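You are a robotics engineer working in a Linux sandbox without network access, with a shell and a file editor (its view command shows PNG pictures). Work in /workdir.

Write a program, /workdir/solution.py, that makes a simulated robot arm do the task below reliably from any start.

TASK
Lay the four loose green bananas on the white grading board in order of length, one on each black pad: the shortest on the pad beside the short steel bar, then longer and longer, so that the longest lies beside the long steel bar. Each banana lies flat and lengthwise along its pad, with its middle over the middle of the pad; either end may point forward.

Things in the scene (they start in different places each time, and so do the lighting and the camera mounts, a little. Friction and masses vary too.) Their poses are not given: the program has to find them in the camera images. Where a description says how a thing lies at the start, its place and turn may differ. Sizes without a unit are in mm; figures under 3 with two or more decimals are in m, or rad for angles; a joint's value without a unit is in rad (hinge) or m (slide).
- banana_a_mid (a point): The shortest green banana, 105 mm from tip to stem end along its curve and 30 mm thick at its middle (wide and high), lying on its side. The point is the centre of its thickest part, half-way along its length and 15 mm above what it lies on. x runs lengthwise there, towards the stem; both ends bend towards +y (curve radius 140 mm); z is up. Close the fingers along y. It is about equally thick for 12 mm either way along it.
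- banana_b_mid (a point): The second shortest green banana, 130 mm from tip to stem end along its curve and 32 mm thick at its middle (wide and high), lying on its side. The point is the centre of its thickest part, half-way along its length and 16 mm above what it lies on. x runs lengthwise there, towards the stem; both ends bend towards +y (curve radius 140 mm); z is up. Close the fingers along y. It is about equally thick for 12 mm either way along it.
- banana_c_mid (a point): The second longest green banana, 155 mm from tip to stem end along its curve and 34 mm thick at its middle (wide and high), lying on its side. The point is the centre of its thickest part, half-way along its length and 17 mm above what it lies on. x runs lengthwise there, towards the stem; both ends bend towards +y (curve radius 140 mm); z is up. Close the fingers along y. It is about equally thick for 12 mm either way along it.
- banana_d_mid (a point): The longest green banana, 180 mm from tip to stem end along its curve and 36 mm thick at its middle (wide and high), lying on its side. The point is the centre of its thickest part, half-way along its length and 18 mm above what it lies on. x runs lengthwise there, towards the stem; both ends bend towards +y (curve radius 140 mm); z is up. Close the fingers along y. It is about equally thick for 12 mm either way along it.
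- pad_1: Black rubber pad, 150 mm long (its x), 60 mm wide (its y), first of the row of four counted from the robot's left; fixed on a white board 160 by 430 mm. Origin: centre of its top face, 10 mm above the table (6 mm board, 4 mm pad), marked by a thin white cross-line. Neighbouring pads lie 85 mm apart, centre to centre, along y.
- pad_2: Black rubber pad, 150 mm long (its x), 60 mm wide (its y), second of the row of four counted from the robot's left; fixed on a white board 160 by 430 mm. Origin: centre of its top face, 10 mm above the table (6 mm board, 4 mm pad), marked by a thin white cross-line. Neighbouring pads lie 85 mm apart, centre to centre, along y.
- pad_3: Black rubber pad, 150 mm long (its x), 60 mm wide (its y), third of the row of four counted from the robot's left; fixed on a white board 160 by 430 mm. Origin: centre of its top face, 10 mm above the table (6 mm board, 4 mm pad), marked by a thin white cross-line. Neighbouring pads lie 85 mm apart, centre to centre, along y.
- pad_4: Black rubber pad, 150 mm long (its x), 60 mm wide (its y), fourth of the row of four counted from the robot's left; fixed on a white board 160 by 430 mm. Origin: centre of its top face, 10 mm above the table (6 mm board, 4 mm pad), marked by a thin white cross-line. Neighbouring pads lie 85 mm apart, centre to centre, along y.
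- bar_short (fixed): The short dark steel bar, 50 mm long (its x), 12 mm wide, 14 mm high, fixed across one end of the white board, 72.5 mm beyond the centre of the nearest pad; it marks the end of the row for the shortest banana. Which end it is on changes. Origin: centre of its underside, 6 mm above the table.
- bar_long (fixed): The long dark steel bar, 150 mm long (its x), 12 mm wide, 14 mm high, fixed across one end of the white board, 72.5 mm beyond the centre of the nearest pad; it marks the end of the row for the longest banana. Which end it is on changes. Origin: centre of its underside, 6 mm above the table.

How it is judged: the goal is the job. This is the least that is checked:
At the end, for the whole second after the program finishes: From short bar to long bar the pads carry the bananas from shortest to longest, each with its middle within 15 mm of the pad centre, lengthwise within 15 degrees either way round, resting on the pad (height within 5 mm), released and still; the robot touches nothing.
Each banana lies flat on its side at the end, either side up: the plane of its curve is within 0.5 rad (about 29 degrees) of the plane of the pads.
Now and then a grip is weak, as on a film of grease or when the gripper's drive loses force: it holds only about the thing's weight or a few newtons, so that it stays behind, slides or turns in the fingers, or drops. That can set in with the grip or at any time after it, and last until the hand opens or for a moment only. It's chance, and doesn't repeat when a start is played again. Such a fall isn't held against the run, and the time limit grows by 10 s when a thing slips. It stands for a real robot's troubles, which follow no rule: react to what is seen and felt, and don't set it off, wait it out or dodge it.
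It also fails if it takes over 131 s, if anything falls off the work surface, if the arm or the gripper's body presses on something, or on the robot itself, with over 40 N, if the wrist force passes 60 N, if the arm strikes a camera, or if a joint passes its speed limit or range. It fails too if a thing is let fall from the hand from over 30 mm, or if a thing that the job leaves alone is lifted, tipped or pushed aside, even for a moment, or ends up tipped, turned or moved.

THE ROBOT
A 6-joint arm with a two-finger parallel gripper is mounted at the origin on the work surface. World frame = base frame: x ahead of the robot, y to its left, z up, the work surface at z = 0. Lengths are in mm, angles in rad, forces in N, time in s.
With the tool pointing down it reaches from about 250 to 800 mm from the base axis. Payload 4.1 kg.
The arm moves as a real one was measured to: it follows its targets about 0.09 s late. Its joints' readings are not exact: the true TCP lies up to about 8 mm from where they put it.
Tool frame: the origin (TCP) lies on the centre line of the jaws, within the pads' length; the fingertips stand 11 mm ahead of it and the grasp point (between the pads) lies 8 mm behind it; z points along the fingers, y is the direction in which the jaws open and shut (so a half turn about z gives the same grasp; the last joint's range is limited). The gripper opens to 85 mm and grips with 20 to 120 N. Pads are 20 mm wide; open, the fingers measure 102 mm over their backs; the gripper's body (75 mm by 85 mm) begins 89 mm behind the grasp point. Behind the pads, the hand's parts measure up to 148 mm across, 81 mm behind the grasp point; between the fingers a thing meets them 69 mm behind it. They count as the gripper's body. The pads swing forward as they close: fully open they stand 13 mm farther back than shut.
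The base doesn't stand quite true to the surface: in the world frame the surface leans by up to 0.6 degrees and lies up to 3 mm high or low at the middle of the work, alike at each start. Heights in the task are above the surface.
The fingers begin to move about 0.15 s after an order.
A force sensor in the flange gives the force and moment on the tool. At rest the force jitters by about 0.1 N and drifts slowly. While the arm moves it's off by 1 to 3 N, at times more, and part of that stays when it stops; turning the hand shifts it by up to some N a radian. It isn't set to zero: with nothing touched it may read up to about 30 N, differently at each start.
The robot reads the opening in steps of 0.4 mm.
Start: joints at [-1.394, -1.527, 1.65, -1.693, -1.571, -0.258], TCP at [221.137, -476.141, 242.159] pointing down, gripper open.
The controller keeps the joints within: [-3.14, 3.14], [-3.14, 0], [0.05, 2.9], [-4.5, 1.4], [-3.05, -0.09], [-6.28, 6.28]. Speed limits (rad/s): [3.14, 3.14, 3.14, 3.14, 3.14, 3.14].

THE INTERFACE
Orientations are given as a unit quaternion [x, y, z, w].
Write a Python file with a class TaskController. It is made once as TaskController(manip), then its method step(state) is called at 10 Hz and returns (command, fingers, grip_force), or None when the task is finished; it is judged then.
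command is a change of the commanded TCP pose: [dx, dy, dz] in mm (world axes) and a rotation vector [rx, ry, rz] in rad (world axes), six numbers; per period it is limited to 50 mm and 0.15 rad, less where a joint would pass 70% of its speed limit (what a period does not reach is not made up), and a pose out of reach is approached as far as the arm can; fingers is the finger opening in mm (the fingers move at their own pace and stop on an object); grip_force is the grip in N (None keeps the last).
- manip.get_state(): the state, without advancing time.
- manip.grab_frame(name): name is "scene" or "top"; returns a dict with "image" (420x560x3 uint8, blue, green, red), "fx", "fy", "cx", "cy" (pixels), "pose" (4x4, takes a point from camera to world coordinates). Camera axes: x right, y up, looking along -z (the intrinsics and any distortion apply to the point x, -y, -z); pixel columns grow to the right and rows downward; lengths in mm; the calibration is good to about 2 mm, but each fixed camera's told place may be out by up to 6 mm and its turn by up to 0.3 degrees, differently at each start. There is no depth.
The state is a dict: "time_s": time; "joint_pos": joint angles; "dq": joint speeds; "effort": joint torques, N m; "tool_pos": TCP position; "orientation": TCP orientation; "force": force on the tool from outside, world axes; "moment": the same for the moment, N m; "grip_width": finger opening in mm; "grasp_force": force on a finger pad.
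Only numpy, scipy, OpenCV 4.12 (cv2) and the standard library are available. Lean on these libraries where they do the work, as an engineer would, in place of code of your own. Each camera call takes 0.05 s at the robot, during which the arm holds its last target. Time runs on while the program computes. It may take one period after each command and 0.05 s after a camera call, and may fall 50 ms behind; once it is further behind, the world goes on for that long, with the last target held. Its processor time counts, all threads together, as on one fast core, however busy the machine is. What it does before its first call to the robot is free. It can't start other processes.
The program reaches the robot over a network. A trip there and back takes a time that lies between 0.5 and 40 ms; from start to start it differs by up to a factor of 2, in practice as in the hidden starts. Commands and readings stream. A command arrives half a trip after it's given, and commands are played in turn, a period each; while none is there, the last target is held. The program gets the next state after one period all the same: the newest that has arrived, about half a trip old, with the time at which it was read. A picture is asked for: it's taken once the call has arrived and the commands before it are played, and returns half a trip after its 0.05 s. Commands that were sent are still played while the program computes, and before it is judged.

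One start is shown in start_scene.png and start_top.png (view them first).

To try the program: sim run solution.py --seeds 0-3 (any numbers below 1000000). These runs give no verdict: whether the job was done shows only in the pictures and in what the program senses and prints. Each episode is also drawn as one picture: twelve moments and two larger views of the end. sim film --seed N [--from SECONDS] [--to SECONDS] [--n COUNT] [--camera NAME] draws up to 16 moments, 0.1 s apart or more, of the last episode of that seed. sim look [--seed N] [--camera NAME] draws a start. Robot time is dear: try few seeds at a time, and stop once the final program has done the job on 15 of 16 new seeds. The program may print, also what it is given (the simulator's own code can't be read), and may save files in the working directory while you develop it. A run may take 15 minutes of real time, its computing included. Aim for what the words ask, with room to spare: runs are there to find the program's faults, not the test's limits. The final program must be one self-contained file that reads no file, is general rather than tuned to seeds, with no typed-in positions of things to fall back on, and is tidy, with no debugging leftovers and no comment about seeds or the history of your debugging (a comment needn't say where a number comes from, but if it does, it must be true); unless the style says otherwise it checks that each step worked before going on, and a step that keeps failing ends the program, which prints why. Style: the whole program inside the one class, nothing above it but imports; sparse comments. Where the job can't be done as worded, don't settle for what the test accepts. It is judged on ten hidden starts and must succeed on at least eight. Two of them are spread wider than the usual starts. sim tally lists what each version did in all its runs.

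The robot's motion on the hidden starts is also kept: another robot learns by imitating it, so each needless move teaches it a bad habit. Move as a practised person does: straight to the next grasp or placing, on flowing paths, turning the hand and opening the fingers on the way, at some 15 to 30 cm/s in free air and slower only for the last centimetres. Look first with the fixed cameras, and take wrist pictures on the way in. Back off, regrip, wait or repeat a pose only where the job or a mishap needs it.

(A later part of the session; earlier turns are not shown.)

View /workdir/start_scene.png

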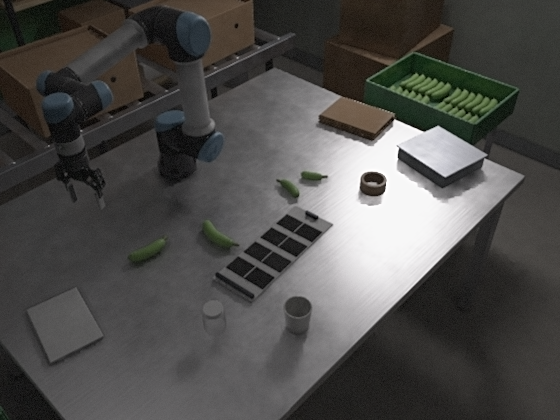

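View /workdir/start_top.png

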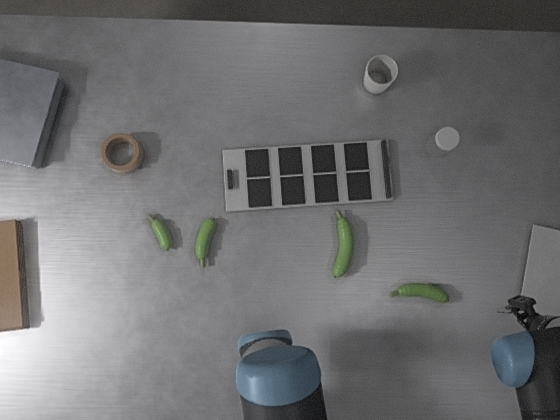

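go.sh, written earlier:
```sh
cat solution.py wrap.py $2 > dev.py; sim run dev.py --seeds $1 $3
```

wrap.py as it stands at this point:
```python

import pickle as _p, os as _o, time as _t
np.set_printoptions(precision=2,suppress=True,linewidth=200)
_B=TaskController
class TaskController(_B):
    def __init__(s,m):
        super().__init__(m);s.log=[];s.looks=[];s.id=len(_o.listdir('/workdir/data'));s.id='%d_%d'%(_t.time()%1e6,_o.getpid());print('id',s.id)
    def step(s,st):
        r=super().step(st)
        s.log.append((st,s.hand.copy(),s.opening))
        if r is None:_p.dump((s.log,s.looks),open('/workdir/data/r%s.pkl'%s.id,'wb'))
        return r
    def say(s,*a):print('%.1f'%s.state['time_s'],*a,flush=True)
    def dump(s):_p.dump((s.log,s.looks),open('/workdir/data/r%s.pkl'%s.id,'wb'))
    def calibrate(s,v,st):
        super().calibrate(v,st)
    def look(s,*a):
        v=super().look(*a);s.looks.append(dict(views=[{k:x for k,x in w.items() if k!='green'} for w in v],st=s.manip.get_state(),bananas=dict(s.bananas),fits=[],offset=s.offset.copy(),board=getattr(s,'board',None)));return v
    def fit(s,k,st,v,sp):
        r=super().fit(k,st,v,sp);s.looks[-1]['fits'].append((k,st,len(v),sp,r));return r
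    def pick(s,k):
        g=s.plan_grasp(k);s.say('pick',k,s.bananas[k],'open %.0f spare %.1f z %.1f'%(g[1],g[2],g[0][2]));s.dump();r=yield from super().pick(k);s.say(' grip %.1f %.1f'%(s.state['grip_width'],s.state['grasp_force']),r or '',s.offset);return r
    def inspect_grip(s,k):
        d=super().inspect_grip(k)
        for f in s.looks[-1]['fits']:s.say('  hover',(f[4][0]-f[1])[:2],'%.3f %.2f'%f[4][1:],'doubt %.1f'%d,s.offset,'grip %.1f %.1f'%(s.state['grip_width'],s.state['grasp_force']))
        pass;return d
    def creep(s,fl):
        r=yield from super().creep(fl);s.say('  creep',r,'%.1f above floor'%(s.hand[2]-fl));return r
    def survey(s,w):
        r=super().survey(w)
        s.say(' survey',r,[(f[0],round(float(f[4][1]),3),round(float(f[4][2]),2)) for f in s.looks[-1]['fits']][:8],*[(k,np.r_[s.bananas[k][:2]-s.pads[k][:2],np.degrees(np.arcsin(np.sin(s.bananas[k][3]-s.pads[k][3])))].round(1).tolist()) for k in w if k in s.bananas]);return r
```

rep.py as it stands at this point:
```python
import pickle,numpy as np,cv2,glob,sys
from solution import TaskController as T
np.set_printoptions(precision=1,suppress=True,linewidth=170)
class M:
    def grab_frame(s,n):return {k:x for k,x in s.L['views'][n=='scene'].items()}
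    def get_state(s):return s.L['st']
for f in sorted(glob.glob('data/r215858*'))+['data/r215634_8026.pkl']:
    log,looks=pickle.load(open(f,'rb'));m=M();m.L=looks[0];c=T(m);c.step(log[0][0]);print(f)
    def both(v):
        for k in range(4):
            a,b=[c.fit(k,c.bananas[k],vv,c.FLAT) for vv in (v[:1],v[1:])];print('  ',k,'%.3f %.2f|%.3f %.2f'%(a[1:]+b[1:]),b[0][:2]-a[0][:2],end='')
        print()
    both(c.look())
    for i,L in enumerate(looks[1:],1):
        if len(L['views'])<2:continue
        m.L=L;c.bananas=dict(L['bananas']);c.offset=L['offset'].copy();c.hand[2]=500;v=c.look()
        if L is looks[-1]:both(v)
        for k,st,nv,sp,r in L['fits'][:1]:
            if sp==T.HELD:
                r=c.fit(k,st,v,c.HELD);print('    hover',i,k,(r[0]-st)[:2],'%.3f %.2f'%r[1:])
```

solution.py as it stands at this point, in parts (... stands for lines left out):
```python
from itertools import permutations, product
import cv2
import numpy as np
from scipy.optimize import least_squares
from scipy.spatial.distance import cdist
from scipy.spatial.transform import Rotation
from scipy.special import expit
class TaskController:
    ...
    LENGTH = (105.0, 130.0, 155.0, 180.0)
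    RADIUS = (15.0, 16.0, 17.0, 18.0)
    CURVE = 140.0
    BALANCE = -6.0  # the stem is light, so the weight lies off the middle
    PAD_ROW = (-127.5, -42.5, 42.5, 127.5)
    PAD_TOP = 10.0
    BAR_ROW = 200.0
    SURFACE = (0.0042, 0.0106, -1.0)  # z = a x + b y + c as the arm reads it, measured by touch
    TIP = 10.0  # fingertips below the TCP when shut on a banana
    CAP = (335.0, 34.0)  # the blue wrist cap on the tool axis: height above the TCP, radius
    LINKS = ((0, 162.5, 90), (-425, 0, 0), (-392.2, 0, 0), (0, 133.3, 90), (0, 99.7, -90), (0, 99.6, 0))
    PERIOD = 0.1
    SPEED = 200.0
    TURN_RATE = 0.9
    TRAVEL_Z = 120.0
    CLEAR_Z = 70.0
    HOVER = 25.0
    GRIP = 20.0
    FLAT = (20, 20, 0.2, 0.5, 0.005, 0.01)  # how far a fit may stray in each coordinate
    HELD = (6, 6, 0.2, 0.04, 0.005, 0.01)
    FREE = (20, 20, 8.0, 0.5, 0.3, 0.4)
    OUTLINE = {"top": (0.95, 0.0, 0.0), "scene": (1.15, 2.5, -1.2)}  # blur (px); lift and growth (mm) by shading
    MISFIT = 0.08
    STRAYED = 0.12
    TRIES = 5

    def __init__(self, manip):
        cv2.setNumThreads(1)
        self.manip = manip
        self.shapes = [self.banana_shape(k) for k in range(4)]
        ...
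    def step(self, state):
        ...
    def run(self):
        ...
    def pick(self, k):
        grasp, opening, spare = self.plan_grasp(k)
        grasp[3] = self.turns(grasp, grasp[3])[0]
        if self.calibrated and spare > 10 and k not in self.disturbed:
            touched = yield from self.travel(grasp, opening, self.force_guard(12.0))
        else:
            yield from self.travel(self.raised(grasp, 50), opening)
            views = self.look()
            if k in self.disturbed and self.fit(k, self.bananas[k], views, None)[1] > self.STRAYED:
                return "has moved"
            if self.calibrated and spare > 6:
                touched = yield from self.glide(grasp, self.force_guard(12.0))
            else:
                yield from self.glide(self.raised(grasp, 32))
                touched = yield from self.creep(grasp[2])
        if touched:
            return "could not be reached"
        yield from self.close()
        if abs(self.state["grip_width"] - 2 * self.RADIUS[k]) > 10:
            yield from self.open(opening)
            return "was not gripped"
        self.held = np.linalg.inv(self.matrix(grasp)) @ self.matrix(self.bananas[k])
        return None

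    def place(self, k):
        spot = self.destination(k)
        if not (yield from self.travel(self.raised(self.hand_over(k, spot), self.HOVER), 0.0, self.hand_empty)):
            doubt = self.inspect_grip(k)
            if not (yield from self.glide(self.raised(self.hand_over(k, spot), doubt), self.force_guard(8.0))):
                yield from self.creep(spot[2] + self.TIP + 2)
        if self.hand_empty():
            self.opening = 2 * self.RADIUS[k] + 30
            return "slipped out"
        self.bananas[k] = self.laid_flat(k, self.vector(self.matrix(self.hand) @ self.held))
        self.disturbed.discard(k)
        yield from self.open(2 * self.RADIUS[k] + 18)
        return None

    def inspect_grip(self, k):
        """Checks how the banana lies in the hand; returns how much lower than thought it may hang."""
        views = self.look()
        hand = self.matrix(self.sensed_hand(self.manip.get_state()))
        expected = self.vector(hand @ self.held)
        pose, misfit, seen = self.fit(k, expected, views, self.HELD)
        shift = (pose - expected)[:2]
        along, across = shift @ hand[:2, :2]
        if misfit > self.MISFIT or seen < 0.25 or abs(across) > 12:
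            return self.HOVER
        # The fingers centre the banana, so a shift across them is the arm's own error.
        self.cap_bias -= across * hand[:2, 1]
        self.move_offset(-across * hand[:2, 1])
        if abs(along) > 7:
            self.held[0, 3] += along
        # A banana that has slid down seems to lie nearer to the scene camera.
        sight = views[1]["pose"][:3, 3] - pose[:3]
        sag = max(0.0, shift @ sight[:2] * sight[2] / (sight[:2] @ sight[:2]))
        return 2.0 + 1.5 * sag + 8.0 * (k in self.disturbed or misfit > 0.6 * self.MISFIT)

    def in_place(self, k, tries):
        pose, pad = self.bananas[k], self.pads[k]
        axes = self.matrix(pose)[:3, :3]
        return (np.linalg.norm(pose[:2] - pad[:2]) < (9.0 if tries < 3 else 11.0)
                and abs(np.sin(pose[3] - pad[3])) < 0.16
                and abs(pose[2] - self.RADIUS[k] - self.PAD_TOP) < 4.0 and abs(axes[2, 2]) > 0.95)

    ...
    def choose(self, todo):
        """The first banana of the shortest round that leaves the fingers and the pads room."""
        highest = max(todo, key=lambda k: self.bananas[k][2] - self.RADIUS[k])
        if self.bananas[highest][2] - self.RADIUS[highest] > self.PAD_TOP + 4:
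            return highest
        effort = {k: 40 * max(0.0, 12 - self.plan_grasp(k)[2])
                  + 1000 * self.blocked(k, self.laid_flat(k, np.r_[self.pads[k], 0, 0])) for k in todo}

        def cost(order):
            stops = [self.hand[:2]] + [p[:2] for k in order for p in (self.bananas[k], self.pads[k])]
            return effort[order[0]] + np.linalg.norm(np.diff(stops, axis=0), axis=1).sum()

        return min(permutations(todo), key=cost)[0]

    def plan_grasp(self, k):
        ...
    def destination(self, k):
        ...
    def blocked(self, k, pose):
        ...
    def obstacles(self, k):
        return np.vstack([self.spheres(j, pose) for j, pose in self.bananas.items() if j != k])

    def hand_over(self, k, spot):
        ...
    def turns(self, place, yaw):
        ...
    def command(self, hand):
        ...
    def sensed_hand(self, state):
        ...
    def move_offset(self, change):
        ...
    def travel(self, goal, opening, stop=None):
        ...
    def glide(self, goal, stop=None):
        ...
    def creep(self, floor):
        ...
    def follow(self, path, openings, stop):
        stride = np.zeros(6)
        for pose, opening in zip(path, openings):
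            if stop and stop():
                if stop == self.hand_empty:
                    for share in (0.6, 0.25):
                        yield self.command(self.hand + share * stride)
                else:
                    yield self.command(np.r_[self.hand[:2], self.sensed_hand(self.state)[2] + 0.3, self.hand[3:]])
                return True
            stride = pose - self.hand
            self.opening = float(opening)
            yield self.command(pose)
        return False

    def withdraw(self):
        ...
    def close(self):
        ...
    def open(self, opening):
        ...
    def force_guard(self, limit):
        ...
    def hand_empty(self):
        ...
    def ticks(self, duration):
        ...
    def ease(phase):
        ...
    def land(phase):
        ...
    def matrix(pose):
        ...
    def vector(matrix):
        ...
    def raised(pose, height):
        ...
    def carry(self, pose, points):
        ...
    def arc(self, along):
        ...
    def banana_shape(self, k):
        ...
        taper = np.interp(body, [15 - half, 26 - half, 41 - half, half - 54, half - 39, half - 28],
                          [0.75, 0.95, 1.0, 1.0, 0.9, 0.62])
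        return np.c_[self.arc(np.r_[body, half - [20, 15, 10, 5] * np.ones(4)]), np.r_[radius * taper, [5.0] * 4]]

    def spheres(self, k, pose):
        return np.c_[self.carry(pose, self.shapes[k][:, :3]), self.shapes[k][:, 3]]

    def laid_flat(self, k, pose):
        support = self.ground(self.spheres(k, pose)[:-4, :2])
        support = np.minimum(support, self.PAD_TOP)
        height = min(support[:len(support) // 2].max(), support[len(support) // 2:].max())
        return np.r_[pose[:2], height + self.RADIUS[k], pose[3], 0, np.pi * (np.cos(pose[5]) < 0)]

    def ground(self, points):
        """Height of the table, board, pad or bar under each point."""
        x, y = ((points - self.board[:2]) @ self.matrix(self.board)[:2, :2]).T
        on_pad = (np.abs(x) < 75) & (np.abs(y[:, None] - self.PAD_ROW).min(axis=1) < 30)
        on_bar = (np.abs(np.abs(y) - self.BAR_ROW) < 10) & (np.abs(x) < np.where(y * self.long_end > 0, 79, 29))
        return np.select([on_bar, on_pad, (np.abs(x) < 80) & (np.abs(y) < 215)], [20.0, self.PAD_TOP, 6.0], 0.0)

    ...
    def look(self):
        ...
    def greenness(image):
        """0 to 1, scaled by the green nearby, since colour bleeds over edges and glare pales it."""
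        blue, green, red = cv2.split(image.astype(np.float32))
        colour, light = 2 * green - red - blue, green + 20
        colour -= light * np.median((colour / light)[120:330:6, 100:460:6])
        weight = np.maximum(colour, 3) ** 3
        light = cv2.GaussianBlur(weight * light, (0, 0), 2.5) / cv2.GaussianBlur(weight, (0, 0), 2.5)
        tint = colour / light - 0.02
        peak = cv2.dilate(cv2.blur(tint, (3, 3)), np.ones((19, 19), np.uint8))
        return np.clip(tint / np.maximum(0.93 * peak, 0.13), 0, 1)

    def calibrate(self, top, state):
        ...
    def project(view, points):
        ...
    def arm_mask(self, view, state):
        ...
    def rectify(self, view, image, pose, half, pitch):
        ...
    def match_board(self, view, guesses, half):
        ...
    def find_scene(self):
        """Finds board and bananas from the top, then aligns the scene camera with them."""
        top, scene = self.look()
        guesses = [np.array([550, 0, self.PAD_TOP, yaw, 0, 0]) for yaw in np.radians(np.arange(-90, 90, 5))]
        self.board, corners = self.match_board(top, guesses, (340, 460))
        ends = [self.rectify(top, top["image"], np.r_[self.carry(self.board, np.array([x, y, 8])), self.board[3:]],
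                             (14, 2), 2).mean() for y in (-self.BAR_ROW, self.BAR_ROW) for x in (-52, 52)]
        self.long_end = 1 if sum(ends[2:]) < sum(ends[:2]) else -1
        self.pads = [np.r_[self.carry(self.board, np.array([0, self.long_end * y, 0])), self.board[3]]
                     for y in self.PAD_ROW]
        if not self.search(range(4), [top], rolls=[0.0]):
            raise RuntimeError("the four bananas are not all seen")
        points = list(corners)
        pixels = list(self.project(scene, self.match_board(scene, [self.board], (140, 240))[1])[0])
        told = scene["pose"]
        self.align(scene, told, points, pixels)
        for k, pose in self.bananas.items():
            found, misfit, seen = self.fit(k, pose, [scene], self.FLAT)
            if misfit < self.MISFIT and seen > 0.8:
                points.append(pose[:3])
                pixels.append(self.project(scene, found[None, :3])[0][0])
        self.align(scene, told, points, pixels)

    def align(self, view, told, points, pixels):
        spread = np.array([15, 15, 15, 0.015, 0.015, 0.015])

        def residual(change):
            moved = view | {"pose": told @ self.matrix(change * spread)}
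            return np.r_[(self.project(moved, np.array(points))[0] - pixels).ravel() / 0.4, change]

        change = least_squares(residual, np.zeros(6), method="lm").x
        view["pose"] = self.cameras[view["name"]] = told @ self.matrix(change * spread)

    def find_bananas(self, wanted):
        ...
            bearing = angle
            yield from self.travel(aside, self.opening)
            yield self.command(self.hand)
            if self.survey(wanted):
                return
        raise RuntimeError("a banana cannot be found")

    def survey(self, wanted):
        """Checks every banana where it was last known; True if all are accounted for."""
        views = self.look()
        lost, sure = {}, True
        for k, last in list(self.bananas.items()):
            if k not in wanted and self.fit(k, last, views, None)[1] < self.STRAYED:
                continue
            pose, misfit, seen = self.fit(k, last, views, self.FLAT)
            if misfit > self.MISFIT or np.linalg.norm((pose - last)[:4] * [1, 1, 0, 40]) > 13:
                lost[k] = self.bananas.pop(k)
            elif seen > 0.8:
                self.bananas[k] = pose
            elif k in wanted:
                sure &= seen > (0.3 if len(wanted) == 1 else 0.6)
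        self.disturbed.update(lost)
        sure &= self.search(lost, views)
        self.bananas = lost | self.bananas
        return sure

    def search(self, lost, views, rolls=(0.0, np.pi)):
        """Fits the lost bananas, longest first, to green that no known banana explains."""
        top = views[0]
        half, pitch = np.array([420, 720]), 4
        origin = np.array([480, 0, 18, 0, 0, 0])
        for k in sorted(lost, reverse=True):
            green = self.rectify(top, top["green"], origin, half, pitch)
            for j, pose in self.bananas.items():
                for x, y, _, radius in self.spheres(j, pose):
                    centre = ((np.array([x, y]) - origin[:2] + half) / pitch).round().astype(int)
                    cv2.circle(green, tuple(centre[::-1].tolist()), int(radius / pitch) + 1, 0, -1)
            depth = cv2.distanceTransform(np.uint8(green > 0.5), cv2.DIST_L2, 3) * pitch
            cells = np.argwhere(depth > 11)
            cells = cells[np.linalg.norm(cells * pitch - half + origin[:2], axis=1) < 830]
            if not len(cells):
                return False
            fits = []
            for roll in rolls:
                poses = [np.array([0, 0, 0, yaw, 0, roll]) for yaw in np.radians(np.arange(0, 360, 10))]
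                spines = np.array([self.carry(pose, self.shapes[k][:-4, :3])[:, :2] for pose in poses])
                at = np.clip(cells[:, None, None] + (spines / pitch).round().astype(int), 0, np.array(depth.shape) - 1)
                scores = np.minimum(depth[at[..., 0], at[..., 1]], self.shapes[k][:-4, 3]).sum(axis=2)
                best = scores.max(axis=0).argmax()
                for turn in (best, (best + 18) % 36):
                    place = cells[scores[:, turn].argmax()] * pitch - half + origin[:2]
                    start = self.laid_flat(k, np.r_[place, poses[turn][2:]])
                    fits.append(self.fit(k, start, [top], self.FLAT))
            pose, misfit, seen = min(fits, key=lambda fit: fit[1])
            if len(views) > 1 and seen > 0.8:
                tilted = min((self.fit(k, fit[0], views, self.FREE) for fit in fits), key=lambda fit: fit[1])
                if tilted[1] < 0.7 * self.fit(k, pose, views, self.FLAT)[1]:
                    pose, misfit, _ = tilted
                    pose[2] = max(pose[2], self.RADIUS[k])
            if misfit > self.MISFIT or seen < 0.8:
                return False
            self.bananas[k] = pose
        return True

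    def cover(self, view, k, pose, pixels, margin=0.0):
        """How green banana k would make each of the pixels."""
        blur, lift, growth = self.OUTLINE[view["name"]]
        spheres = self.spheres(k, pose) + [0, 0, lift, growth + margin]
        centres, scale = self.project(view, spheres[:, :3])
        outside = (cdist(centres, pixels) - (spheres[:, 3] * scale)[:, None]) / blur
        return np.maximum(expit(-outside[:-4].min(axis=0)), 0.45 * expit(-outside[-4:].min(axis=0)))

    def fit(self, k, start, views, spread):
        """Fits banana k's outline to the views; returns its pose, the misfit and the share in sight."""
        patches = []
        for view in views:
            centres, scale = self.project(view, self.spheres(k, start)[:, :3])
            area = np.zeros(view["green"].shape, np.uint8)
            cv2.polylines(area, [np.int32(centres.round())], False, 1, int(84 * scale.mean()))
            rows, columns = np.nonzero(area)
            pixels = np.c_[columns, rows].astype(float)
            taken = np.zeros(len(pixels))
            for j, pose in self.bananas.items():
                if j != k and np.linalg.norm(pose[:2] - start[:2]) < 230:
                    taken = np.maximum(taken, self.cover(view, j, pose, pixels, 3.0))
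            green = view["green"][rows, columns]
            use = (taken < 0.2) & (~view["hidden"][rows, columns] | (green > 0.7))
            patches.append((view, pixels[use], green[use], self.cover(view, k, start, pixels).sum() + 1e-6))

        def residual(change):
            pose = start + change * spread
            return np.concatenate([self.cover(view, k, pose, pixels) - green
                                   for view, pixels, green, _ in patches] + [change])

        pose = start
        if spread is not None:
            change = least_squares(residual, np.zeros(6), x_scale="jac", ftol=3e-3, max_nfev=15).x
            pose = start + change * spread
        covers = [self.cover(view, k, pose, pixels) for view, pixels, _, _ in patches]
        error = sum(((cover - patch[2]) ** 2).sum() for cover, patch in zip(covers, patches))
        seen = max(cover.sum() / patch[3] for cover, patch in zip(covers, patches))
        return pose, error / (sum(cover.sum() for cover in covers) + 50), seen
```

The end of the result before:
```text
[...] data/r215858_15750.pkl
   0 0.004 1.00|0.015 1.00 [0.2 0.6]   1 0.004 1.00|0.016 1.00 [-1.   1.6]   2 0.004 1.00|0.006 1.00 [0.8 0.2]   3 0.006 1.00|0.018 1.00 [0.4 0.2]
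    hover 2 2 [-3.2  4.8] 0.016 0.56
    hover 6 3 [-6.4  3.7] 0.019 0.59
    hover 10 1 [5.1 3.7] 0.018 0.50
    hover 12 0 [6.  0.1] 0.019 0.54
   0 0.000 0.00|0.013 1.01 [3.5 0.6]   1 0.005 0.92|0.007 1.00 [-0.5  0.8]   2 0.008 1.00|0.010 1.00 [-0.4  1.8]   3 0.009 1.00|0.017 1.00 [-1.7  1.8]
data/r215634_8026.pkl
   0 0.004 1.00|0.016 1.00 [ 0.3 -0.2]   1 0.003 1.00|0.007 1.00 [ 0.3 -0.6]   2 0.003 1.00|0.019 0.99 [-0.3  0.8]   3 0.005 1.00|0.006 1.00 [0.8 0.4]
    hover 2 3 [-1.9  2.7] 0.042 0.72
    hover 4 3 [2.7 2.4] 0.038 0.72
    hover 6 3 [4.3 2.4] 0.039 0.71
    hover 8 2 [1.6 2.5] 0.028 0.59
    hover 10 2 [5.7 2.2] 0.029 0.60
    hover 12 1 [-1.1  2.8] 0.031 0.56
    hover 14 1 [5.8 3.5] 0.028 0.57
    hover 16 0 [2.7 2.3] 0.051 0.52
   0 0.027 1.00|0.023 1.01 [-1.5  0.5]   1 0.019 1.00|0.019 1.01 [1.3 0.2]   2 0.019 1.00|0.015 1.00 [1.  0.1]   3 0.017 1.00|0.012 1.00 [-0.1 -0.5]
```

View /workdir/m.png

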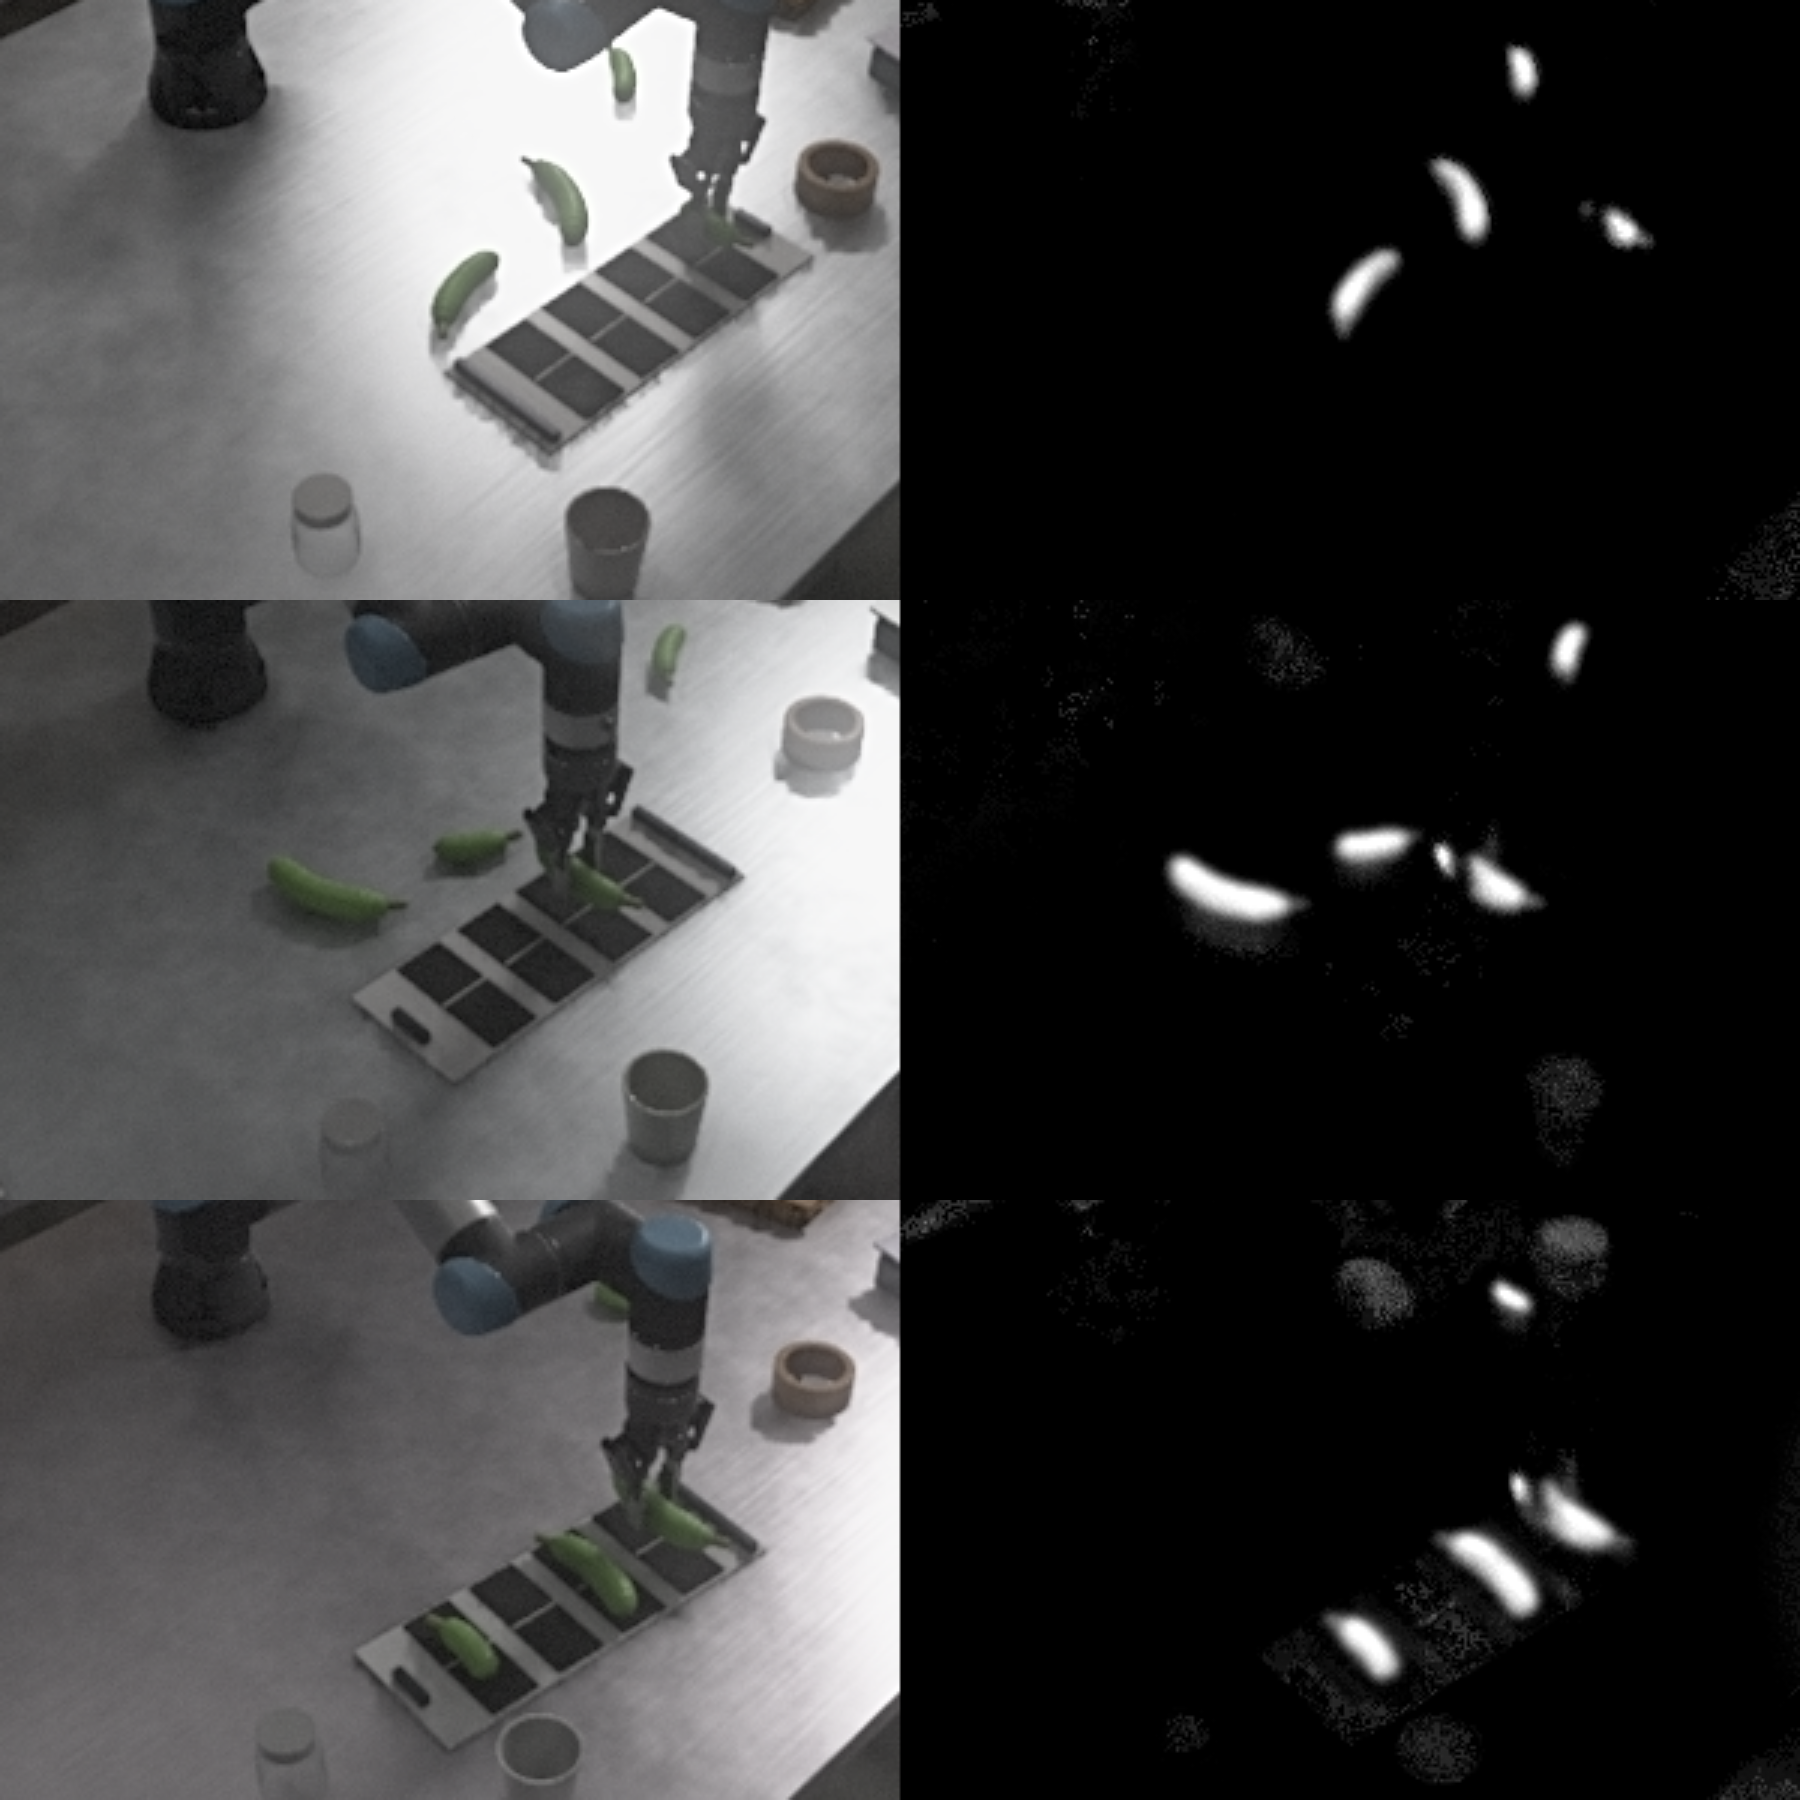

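```bash
cd /workdir; python3 - <<'E'
s=open('solution.py').read()
def rep(a,b):
    global s
    assert s.count(a)==1,a
    s=s.replace(a,b)
def between(a,b,new):
    global s
    i=s.index(a);j=s.index(b,i);s=s[:i]+new+s[j:]
between("        colour, light = 2","        weight = np.maximum",'''        light = green + 20
        over_red, over_blue = (excess - light * np.median((excess / light)[120:330:6, 100:460:6])
                               for excess in (green - red, green - blue))
        colour = np.minimum(over_red + over_blue, 2.5 * over_blue)
''')
between("    def laid_flat(","    def ground(",'''    def settled(self, k, pose):
        """The pose with the height and slope at which banana k rests on what lies under it."""
        level = np.r_[pose[:4], 0, np.pi * (np.cos(pose[5]) < 0)]
        body, others = self.spheres(k, level)[:-4], self.obstacles(k)
        overlap = (body[:, 3:] + others[:, 3] - 4) ** 2 - cdist(body[:, :2], others[:, :2], "sqeuclidean")
        perched = np.where(overlap > 0, others[:, 2] + np.sqrt(np.abs(overlap)), 0).max(axis=1, initial=0)
        heights = np.maximum(self.ground(body[:, :2]) + body[:, 3], perched)
        slopes = np.linspace(-0.6, 0.6, 61)
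        balance = (heights - np.outer(slopes, self.shapes[k][:-4, 0] - self.BALANCE)).max(axis=1)
        best = (balance + np.abs(slopes)).argmin()
        level[2], level[4] = balance[best] - slopes[best] * self.BALANCE, -np.arctan(slopes[best])
        return level

''')
rep("return np.vstack([self.spheres(j, pose) for j, pose in self.bananas.items() if j != k])","return np.vstack([np.empty((0, 4))] + [self.spheres(j, pose) for j, pose in self.bananas.items() if j != k])")
rep("self.blocked(k, self.laid_flat(k, np.r_[self.pads[k], 0, 0]))","self.blocked(k, np.r_[self.pads[k], 0, 0])")
rep("self.bananas[k] = self.laid_flat(k, self.vector","self.bananas[k] = self.settled(k, self.vector")
rep("on_bar = (np.abs(np.abs(y) - self.BAR_ROW) < 10)","on_bar = (np.abs(np.abs(y) - self.BAR_ROW) < 9)")
between("                    start = self.laid_flat(k","        return True\n\n    def cover",'''                    fits.append(self.fit(k, np.r_[place, origin[2], poses[turn][3:]], [top], self.LYING))
            fits = sorted(fits, key=lambda fit: fit[1])[:2]
            for _ in range(2):
                fits = [self.fit(k, self.settled(k, fit[0]), [top], self.LYING) for fit in fits]
            pose, misfit, seen = min(fits, key=lambda fit: fit[1])
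            if misfit > self.STRAYED or seen < 0.6 or self.hidden_share(top, k, pose) > 0.1:
                return False
            self.bananas[k] = pose
''')
rep("    def cover(",'''    def hidden_share(self, view, k, pose):
        pixels = np.clip(self.project(view, self.spheres(k, pose)[:, :3])[0], 0, np.array(view["green"].shape[::-1]) - 1)
        return view["hidden"][tuple(pixels.astype(int).T[::-1])].mean()

    def cover(''')
between("    FLAT = ","    OUTLINE",'''    LYING = np.array([20, 20, 0.5])  # how far a fit may stray in x, y and yaw
    HELD = np.array([6, 6, 0.04])
''')
s=s.replace("self.FLAT","self.LYING")
between("        def residual(change):\n            pose = start","        covers = [",'''        def moved(change):
            return start + np.insert(change * spread, [2, 3, 3], 0)

        def residual(change):
            return np.concatenate([self.cover(view, k, moved(change), pixels) - green
                                   for view, pixels, green, _ in patches] + [change])

        pose = start
        if spread is not None:
            pose = moved(least_squares(residual, np.zeros(3), x_scale="jac", ftol=3e-3, max_nfev=15).x)
''')
rep("def search(self, lost, views, rolls","def search(self, lost, top, rolls")
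rep("        top = views[0]\n","")
rep("self.search(range(4), [top],","self.search(range(4), top,")
rep("def survey(self, wanted):","def survey(self, wanted, confirm=True):")
rep('''        sure &= self.search(lost, views)
        self.bananas = lost | self.bananas
''','''        sure &= self.search(lost, views[0])
        self.bananas = lost | self.bananas
        if sure and lost and confirm:  # a fallen banana may still have been moving
            return self.survey(lost, confirm=False)
''')
rep("spare > 10 and k not in self.disturbed:","spare > 10:")
between("            views = self.look()\n            if k in self.disturbed","            if self.calibrated and spare > 6",'''            self.calibrate(self.manip.grab_frame("top"), self.manip.get_state())
''')
rep("MISFIT = 0.08","MISFIT = 0.1");rep("STRAYED = 0.12","STRAYED = 0.14")
rep("0.6 * self.MISFIT","0.7 * self.MISFIT");rep("abs(along) > 7","abs(along) > 9")
rep("and abs(pose[2] - self.RADIUS[k] - self.PAD_TOP) < 4.0 and abs(axes[2, 2]) > 0.95)","and abs(pose[2] - self.RADIUS[k] - self.PAD_TOP) < 3.0)")
rep("        axes = self.matrix(pose)[:3, :3]\n","")
open('solution.py','w').write(s)
w=open('wrap.py').read()
w=w.replace("def survey(s,w):\n        r=super().survey(w)","def survey(s,w,**kw):\n        r=super().survey(w,**kw)")
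open('wrap.py','w').write(w)
E
sed -i 's/c.FLAT/c.LYING/; s/if sp==T.HELD/if sp is not None and sp[0]==6/' rep.py; python3 rep.py | grep -v hover;  sh go.sh 6-10
```

```text
data/r215858_15742.pkl
   0 0.006 1.00|0.025 1.00 [0.3 0. ]   1 0.003 1.00|0.019 1.00 [-0.3 -0.5]   2 0.006 1.00|0.025 1.00 [-0.3  0.6]   3 0.007 1.00|0.015 0.99 [0.5 0.8]
   0 0.000 0.00|0.038 1.00 [-4.9  1.8]   1 0.000 0.00|0.035 1.00 [3.1 0.2]   2 0.014 0.75|0.025 0.96 [-2.  1.]   3 0.025 1.00|0.010 1.00 [-0.7  1.2]
data/r215858_15744.pkl
   0 0.004 1.00|0.027 1.00 [0.1 0.4]   1 0.004 1.00|0.015 1.00 [0.2 0.6]   2 0.005 1.00|0.017 1.00 [0.3 0.4]   3 0.007 1.00|0.007 1.00 [ 0.3 -0.1]
   0 0.014 1.00|0.015 1.00 [-1.4 -0.3]   1 0.004 0.85|0.010 0.97 [-1.9 -0.1]   2 0.022 0.07|0.012 1.01 [14.3  3. ]   3 0.010 0.20|0.010 1.00 [-1.1  1.7]
data/r215858_15745.pkl
   0 0.004 1.00|0.008 1.00 [0.1 0.3]   1 0.003 1.00|0.048 1.00 [-3.2  1.9]   2 0.005 1.00|0.035 0.99 [-0.  -0.4]   3 0.009 1.00|0.065 0.99 [-0.2  0.6]
   0 0.014 1.00|0.011 0.99 [-2.7  2.1]   1 0.009 1.00|0.016 0.99 [-0.2  2.4]   2 0.005 1.00|0.030 0.99 [-0.3 -0.3]   3 0.017 1.00|0.226 0.95 [10.8 -3.6]
data/r215858_15750.pkl
   0 0.004 1.00|0.013 1.00 [0.3 0.6]   1 0.004 1.00|0.019 1.00 [-1.   1.6]   2 0.004 1.00|0.006 1.00 [0.8 0.2]   3 0.005 1.00|0.017 1.00 [0.4 0.1]
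   0 0.000 0.00|0.012 1.01 [3.5 0.6]   1 0.005 0.92|0.007 1.00 [-0.6  0.8]   2 0.009 1.00|0.010 1.00 [-0.4  1.8]   3 0.009 1.00|0.019 1.00 [-1.8  1.7]
data/r215634_8026.pkl
   0 0.004 1.00|0.016 1.00 [ 0.3 -0.1]   1 0.003 1.00|0.007 1.00 [ 0.3 -0.6]   2 0.003 1.00|0.019 0.99 [-0.3  0.9]   3 0.005 1.00|0.006 1.00 [0.8 0.4]
   0 0.027 1.00|0.024 1.01 [-1.5  0.5]   1 0.019 1.00|0.019 1.01 [1.3 0.2]   2 0.019 1.00|0.015 1.00 [1.  0.1]   3 0.018 1.00|0.012 1.00 [-0.1 -0.5]
seed 6: ran (32.19 s, 0.58 s of it while the program computed)
  peaks (forces smoothed over 0.04 s; joint_speed as a share of its limit): {'wrist_N': 11.71, 'joint_speed': 0.37}
  printed:
    id 216034_23138
    0.0 pick 0 [ 519.37 -199.19   15.      5.59    0.      0.  ] open 66 spare 18.0 z 16.0
    4.3  grip 28.9 19.8  [ 2.73 -2.45]
    7.3   hover [-0.26  2.93] 0.015 0.47 doubt 2.0 [ 3.85 -5.27] grip 28.9 19.6
    8.4   creep True 4.4 above floor
    8.7  survey True [(3, 0.032, 1.0), (2, 0.016, 1.0), (1, 0.01, 1.0), (0, 0.012, 0.48)] (0, [0.0, 0.0, 0.0])
    8.7 pick 1 [356.32 390.48  16.     2.43   0.     0.  ] open 68 spare 18.0 z 16.0
    12.2  grip 31.2 19.8  [ 4.2  -5.23]
    15.2   hover [-2.99  2.22] 0.022 0.45 doubt 2.0 [ 3.59 -7.52] grip 31.2 19.4
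    16.3   creep True 4.4 above floor
    16.6  survey True [(3, 0.03, 1.0), (2, 0.026, 1.0), (1, 0.017, 0.56), (0, 0.012, 0.64)] (1, [0.0, 0.0, 0.0])
    16.6 pick 3 [471.92 152.19  18.     2.67   0.     0.  ] open 72 spare 18.0 z 16.0
    19.4  grip 35.0 21.1  [ 4.1  -7.28]
    21.7   hover [-2.27 -0.82] 0.025 0.56 doubt 2.0 [ 3.32 -6.64] grip 35.0 20.6
    22.7   creep True 4.8 above floor
    23.0  survey True [(3, 0.024, 0.62), (2, 0.012, 1.0), (1, 0.046, 1.0), (0, 0.033, 1.0)] (3, [0.0, 0.0, 0.0])
    23.0 pick 2 [493.3  -54.36  17.     5.05   0.     0.  ] open 70 spare 18.0 z 16.0
    26.1  grip 33.5 20.3  [ 3.73 -6.42]
    28.4   hover [-4.7   0.34] 0.013 0.46 doubt 2.0 [ 3.9  -6.35] grip 33.5 20.0
    29.4   creep True 4.8 above floor
    29.7  survey True [(3, 0.017, 1.0), (2, 0.013, 0.54), (1, 0.019, 0.81), (0, 0.034, 1.0)] (2, [0.0, 0.0, 0.0])
    30.7  survey True [(3, 0.019, 1.0), (2, 0.015, 0.96), (1, 0.011, 0.99), (0, 0.013, 1.0)] (0, [-2.6, -1.9, 0.6]) (1, [-4.2, -1.5, -1.8]) (2, [-5.7, 0.6, -1.6]) (3, [-2.4, 0.6, -1.2])
    Done: all four bananas are seen on their pads.
seed 7: ran (39.33 s, 0.77 s of it while the program computed)
  peaks (forces smoothed over 0.04 s; joint_speed as a share of its limit): {'wrist_N': 20.7, 'joint_speed': 0.42}
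  printed:
    id 216034_23140
    0.0 pick 2 [ 343.45 -336.34   17.      5.77    0.      0.  ] open 70 spare 18.0 z 16.0
    3.4  grip 33.1 20.0  [ 0.77 -2.81]
    6.5   hover [-1.79  5.08] 0.013 0.57 doubt 2.0 [ 4.64 -5.22] grip 33.1 19.6
    7.6   creep True 4.2 above floor
    7.9  survey True [(3, 0.011, 1.0), (2, 0.009, 0.58), (1, 0.009, 1.0), (0, 0.009, 1.0)] (2, [0.0, 0.0, 0.0])
    7.9 pick 0 [473.32  -7.    15.     0.98   0.     0.  ] open 66 spare 18.0 z 16.0
    10.9  grip 28.9 20.0  [ 4.54 -5.51]
    13.0   hover [ 4.51 -1.18] 0.014 0.51 doubt 8.2 [ 4.2  -6.56] grip 28.9 19.7
    14.4   creep True 4.7 above floor
    14.7  survey True [(3, 0.013, 0.99), (2, 0.014, 1.0), (1, 0.009, 1.0), (0, 0.008, 0.75)] (0, [0.0, 0.0, 0.0])
    14.7 pick 3 [ 410.93 -179.63   18.      0.31    0.      0.  ] open 72 spare 18.0 z 16.0
    17.4  grip 35.4 20.4  [ 3.89 -6.68]
    20.0   hover [-5.24  0.43] 0.017 0.58 doubt 2.0 [ 4.14 -4.23] grip 35.4 20.0
    21.1   creep True 4.4 above floor
    21.4  survey True [(3, 0.014, 0.58), (2, 0.01, 1.0), (1, 0.004, 1.0), (0, 0.018, 1.0)] (3, [0.0, 0.0, 0.0])
    21.4 pick 1 [403.85 413.37  16.     5.27   0.     0.  ] open 68 spare 18.0 z 16.0
    25.3  grip 31.2 20.4  [ 4.62 -3.83]
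    The 130 mm banana slipped out; looking again.
    26.3  survey False [(3, 0.01, 1.0), (2, 0.009, 1.01), (1, 0.019, 1.09), (0, 0.014, 1.0)] (0, [2.4, -0.2, 0.6]) (1, [-214.9, 506.3, -53.4]) (2, [-0.5, 0.0, 1.6]) (3, [-3.1, 0.2, -0.0])
    28.1  survey True [(1, 0.011, 1.0), (3, 0.01, 1.0), (2, 0.009, 1.0), (0, 0.013, 1.0)] (1, [-202.4, 473.4, -17.0])
    28.1  survey True [(1, 0.011, 1.0), (3, 0.01, 1.0), (2, 0.009, 1.0), (0, 0.013, 1.0)] (0, [2.4, -0.2, 0.4]) (1, [-202.4, 473.4, -17.0]) (2, [-0.5, 0.0, 1.7]) (3, [-3.1, 0.3, -0.1])
    28.1 pick 1 [416.33 380.4   16.     5.9    0.     0.  ] open 68 spare 18.0 z 16.0
    31.2  grip 31.2 21.1  [ 4.62 -3.83]
    34.7   hover [3.2  1.35] 0.011 0.49 doubt 11.7 [ 3.77 -7.43] grip 31.2 20.6
    36.5   creep True 4.3 above floor
    36.8  survey True [(1, 0.013, 0.65), (3, 0.013, 1.0), (2, 0.01, 0.9), (0, 0.019, 1.0)] (1, [0.0, 0.0, 0.0])
    37.9  survey True [(1, 0.008, 0.99), (3, 0.012, 1.0), (2, 0.009, 0.93), (0, 0.018, 1.0)] (0, [3.5, 0.5, -0.0]) (1, [1.7, -0.5, 0.4]) (2, [-0.6, 0.3, 1.7]) (3, [-3.2, 0.4, -0.1])
    Done: all four bananas are seen on their pads.
seed 8: ran (30.38 s, 0.57 s of it while the program computed)
  peaks (forces smoothed over 0.04 s; joint_speed as a share of its limit): {'wrist_N': 24.87, 'joint_speed': 0.35}
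  printed:
    id 216034_23136
    0.0 pick 1 [ 452.79 -256.41   16.      5.28    0.      0.  ] open 68 spare 18.0 z 16.0
    3.9  grip 30.8 20.4  [ 0.51 -0.28]
    6.5   hover [1.28 4.3 ] 0.020 0.52 doubt 2.0 [ 0.87 -2.28] grip 30.8 20.2
    7.7   creep True 4.8 above floor
    8.0  survey True [(3, 0.009, 1.0), (2, 0.011, 1.0), (1, 0.021, 0.5), (0, 0.01, 1.0)] (1, [0.0, 0.0, -0.0])
    8.0 pick 0 [461.07 134.51  15.     6.15   0.     0.  ] open 66 spare 18.0 z 16.0
    10.9  grip 28.9 19.9  [ 1.13 -2.27]
    12.6   hover [-0.15  1.15] 0.032 0.52 doubt 2.0 [ 0.53 -3.28] grip 28.9 19.7
    13.8   creep True 4.5 above floor
    14.1  survey True [(3, 0.008, 1.0), (2, 0.016, 1.0), (1, 0.021, 1.0), (0, 0.048, 0.51)] (0, [0.0, 0.0, -0.0])
    14.1 pick 2 [354.52 236.76  17.     3.65   0.     0.  ] open 70 spare 18.0 z 16.0
    17.2  grip 33.5 19.0  [ 0.38 -2.86]
    20.2   hover [-0.1  -2.33] 0.009 0.62 doubt 4.4 [ 0.92 -1.81] grip 33.1 20.9
    21.2   creep True 7.7 above floor
    21.5  survey True [(3, 0.01, 1.0), (2, 0.01, 0.61), (1, 0.022, 0.85), (0, 0.022, 1.0)] (2, [0.0, 0.0, -0.0])
    21.5 pick 3 [ 468.99 -131.8    18.      2.19    0.      0.  ] open 72 spare 18.0 z 16.0
    24.5  grip 35.0 21.1  [ 0.85 -1.74]
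    26.6   hover [1.1  2.78] 0.008 0.66 doubt 2.0 [ 0.86 -4.97] grip 35.0 20.7
    27.6   creep True 4.8 above floor
    27.9  survey True [(3, 0.01, 0.64), (2, 0.025, 0.82), (1, 0.022, 1.0), (0, 0.018, 1.0)] (3, [0.0, 0.0, -0.0])
    28.9  survey True [(3, 0.019, 1.0), (2, 0.007, 0.95), (1, 0.016, 1.01), (0, 0.018, 1.0)] (0, [-0.3, -0.8, 0.7]) (1, [1.7, 1.1, 2.8]) (2, [-4.4, 1.3, -2.7]) (3, [0.2, 0.2, -0.6])
    Done: all four bananas are seen on their pads.
seed 9: ran (30.98 s, 0.58 s of it while the program computed)
  peaks (forces smoothed over 0.04 s; joint_speed as a share of its limit): {'wrist_N': 12.62, 'joint_speed': 0.38}
  printed:
    id 216034_23137
    0.0 pick 1 [ 467.77 -241.34   16.      3.52    0.      0.  ] open 68 spare 18.0 z 16.0
    4.0  grip 31.2 20.9  [-5.96 -7.14]
    7.0   hover [-4.84  2.61] 0.038 0.61 doubt 2.0 [-6.75 -6.67] grip 31.2 20.5
    8.1   creep True 4.5 above floor
    8.4  survey True [(3, 0.011, 1.0), (2, 0.023, 1.0), (1, 0.029, 0.64), (0, 0.022, 1.0)] (1, [0.0, 0.0, -0.0])
    8.4 pick 0 [506.86  26.36  15.     2.7    0.     0.  ] open 66 spare 18.0 z 16.0
    11.0  grip 29.3 19.8  [-6.23 -6.82]
    13.1   hover [-1.41 -1.23] 0.071 0.57 doubt 10.3 [-6.94 -4.8 ] grip 29.3 19.6
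    14.7   creep True 4.7 above floor
    15.0  survey True [(3, 0.011, 1.0), (2, 0.047, 1.0), (1, 0.027, 1.0), (0, 0.08, 0.58)] (0, [0.0, 0.0, -0.0])
    15.0 pick 2 [511.2  325.15  17.     2.53   0.     0.  ] open 70 spare 18.0 z 16.0
    17.8  grip 33.5 20.2  [-6.83 -5.49]
    20.6   hover [-0.62  1.98] 0.035 0.67 doubt 2.0 [-6.37 -8.17] grip 33.5 19.8
    21.7   creep True 4.6 above floor
    22.0  survey True [(3, 0.012, 1.0), (2, 0.039, 0.68), (1, 0.017, 0.69), (0, 0.037, 1.0)] (2, [0.0, 0.0, -0.0])
    22.0 pick 3 [463.31 -81.97  18.     5.47   0.     0.  ] open 72 spare 18.0 z 16.0
    25.1  grip 35.0 20.4  [-6.25 -8.22]
    27.2   hover [-0.84  0.3 ] 0.014 0.58 doubt 2.0 [-6.16 -9.04] grip 35.0 20.0
    28.2   creep True 4.9 above floor
    28.5  survey True [(3, 0.015, 0.58), (2, 0.012, 0.78), (1, 0.032, 1.0), (0, 0.04, 1.0)] (3, [0.0, 0.0, 0.0])
    29.5  survey True [(3, 0.009, 0.97), (2, 0.011, 0.96), (1, 0.019, 1.0), (0, 0.028, 1.0)] (0, [-1.2, 1.6, 0.0]) (1, [-4.0, 0.3, 0.7]) (2, [-0.7, -0.3, -1.6]) (3, [-1.4, 0.8, 0.1])
    Done: all four bananas are seen on their pads.
seed 10: ran (31.43 s, 0.61 s of it while the program computed)
  peaks (forces smoothed over 0.04 s; joint_speed as a share of its limit): {'wrist_N': 18.49, 'joint_speed': 0.44}
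  printed:
    id 216078_26456
    0.0 pick 0 [ 488.17 -185.16   15.      3.5     0.      0.  ] open 66 spare 18.0 z 16.0
    4.3  grip 28.9 20.3  [ 2.15 -2.56]
    6.1   hover [1.24 5.16] 0.013 0.55 doubt 2.0 [ 1.88 -8.08] grip 28.9 19.9
    7.1   creep True 4.8 above floor
    7.4  survey True [(3, 0.01, 1.0), (2, 0.009, 1.0), (1, 0.011, 1.0), (0, 0.012, 0.7)] (0, [0.0, 0.0, -0.0])
    7.4 pick 3 [499.74 -12.47  18.     1.89   0.     0.  ] open 72 spare 18.0 z 16.0
    10.6  grip 35.0 21.5  [ 1.92 -8.48]
    12.8   hover [-5.77  2.32] 0.022 0.58 doubt 2.0 [ 0.63 -6.87] grip 35.0 21.0
    13.8   creep True 5.0 above floor
    14.1  survey True [(3, 0.028, 0.64), (2, 0.009, 1.0), (1, 0.008, 1.0), (0, 0.023, 1.0)] (3, [0.0, 0.0, -0.0])
    14.1 pick 2 [481.17 231.91  17.     1.     0.     0.  ] open 59 spare 12.5 z 16.0
    17.2  grip 33.1 21.3  [ 0.54 -6.84]
    19.9   hover [-0.38 -0.62] 0.012 0.53 doubt 2.4 [ 1.08 -7.05] grip 33.1 20.8
    21.1   creep True 4.8 above floor
    21.4  survey True [(3, 0.027, 0.78), (2, 0.012, 0.67), (1, 0.005, 1.0), (0, 0.02, 1.0)] (2, [0.0, 0.0, 0.0])
    21.4 pick 1 [522.86 163.97  16.     4.35   0.     0.  ] open 68 spare 18.0 z 16.0
    24.6  grip 31.2 20.3  [ 1.57 -7.25]
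    27.3   hover [ 2.   -1.68] 0.022 0.50 doubt 6.1 [ 1.77 -6.61] grip 31.2 19.9
    28.6   creep True 4.8 above floor
    28.9  survey True [(3, 0.044, 1.0), (2, 0.013, 0.92), (1, 0.012, 0.68), (0, 0.03, 1.0)] (1, [0.0, 0.0, 0.0])
    29.9  survey True [(3, 0.015, 1.0), (2, 0.01, 0.93), (1, 0.017, 0.99), (0, 0.02, 1.0)] (0, [-3.0, 1.6, -0.7]) (1, [1.4, 1.1, 1.3]) (2, [1.5, -0.7, 0.5]) (3, [-7.2, -1.1, -1.6])
    Done: all four bananas are seen on their pads.
seed 6 drawn, picture: /workdir/pics/film_21_6.png
seed 7 drawn, picture: /workdir/pics/film_21_7.png
seed 8 drawn, picture: /workdir/pics/film_21_8.png
seed 9 drawn, picture: /workdir/pics/film_21_9.png
seed 10 drawn, picture: /workdir/pics/film_21_10.png
5 run
```

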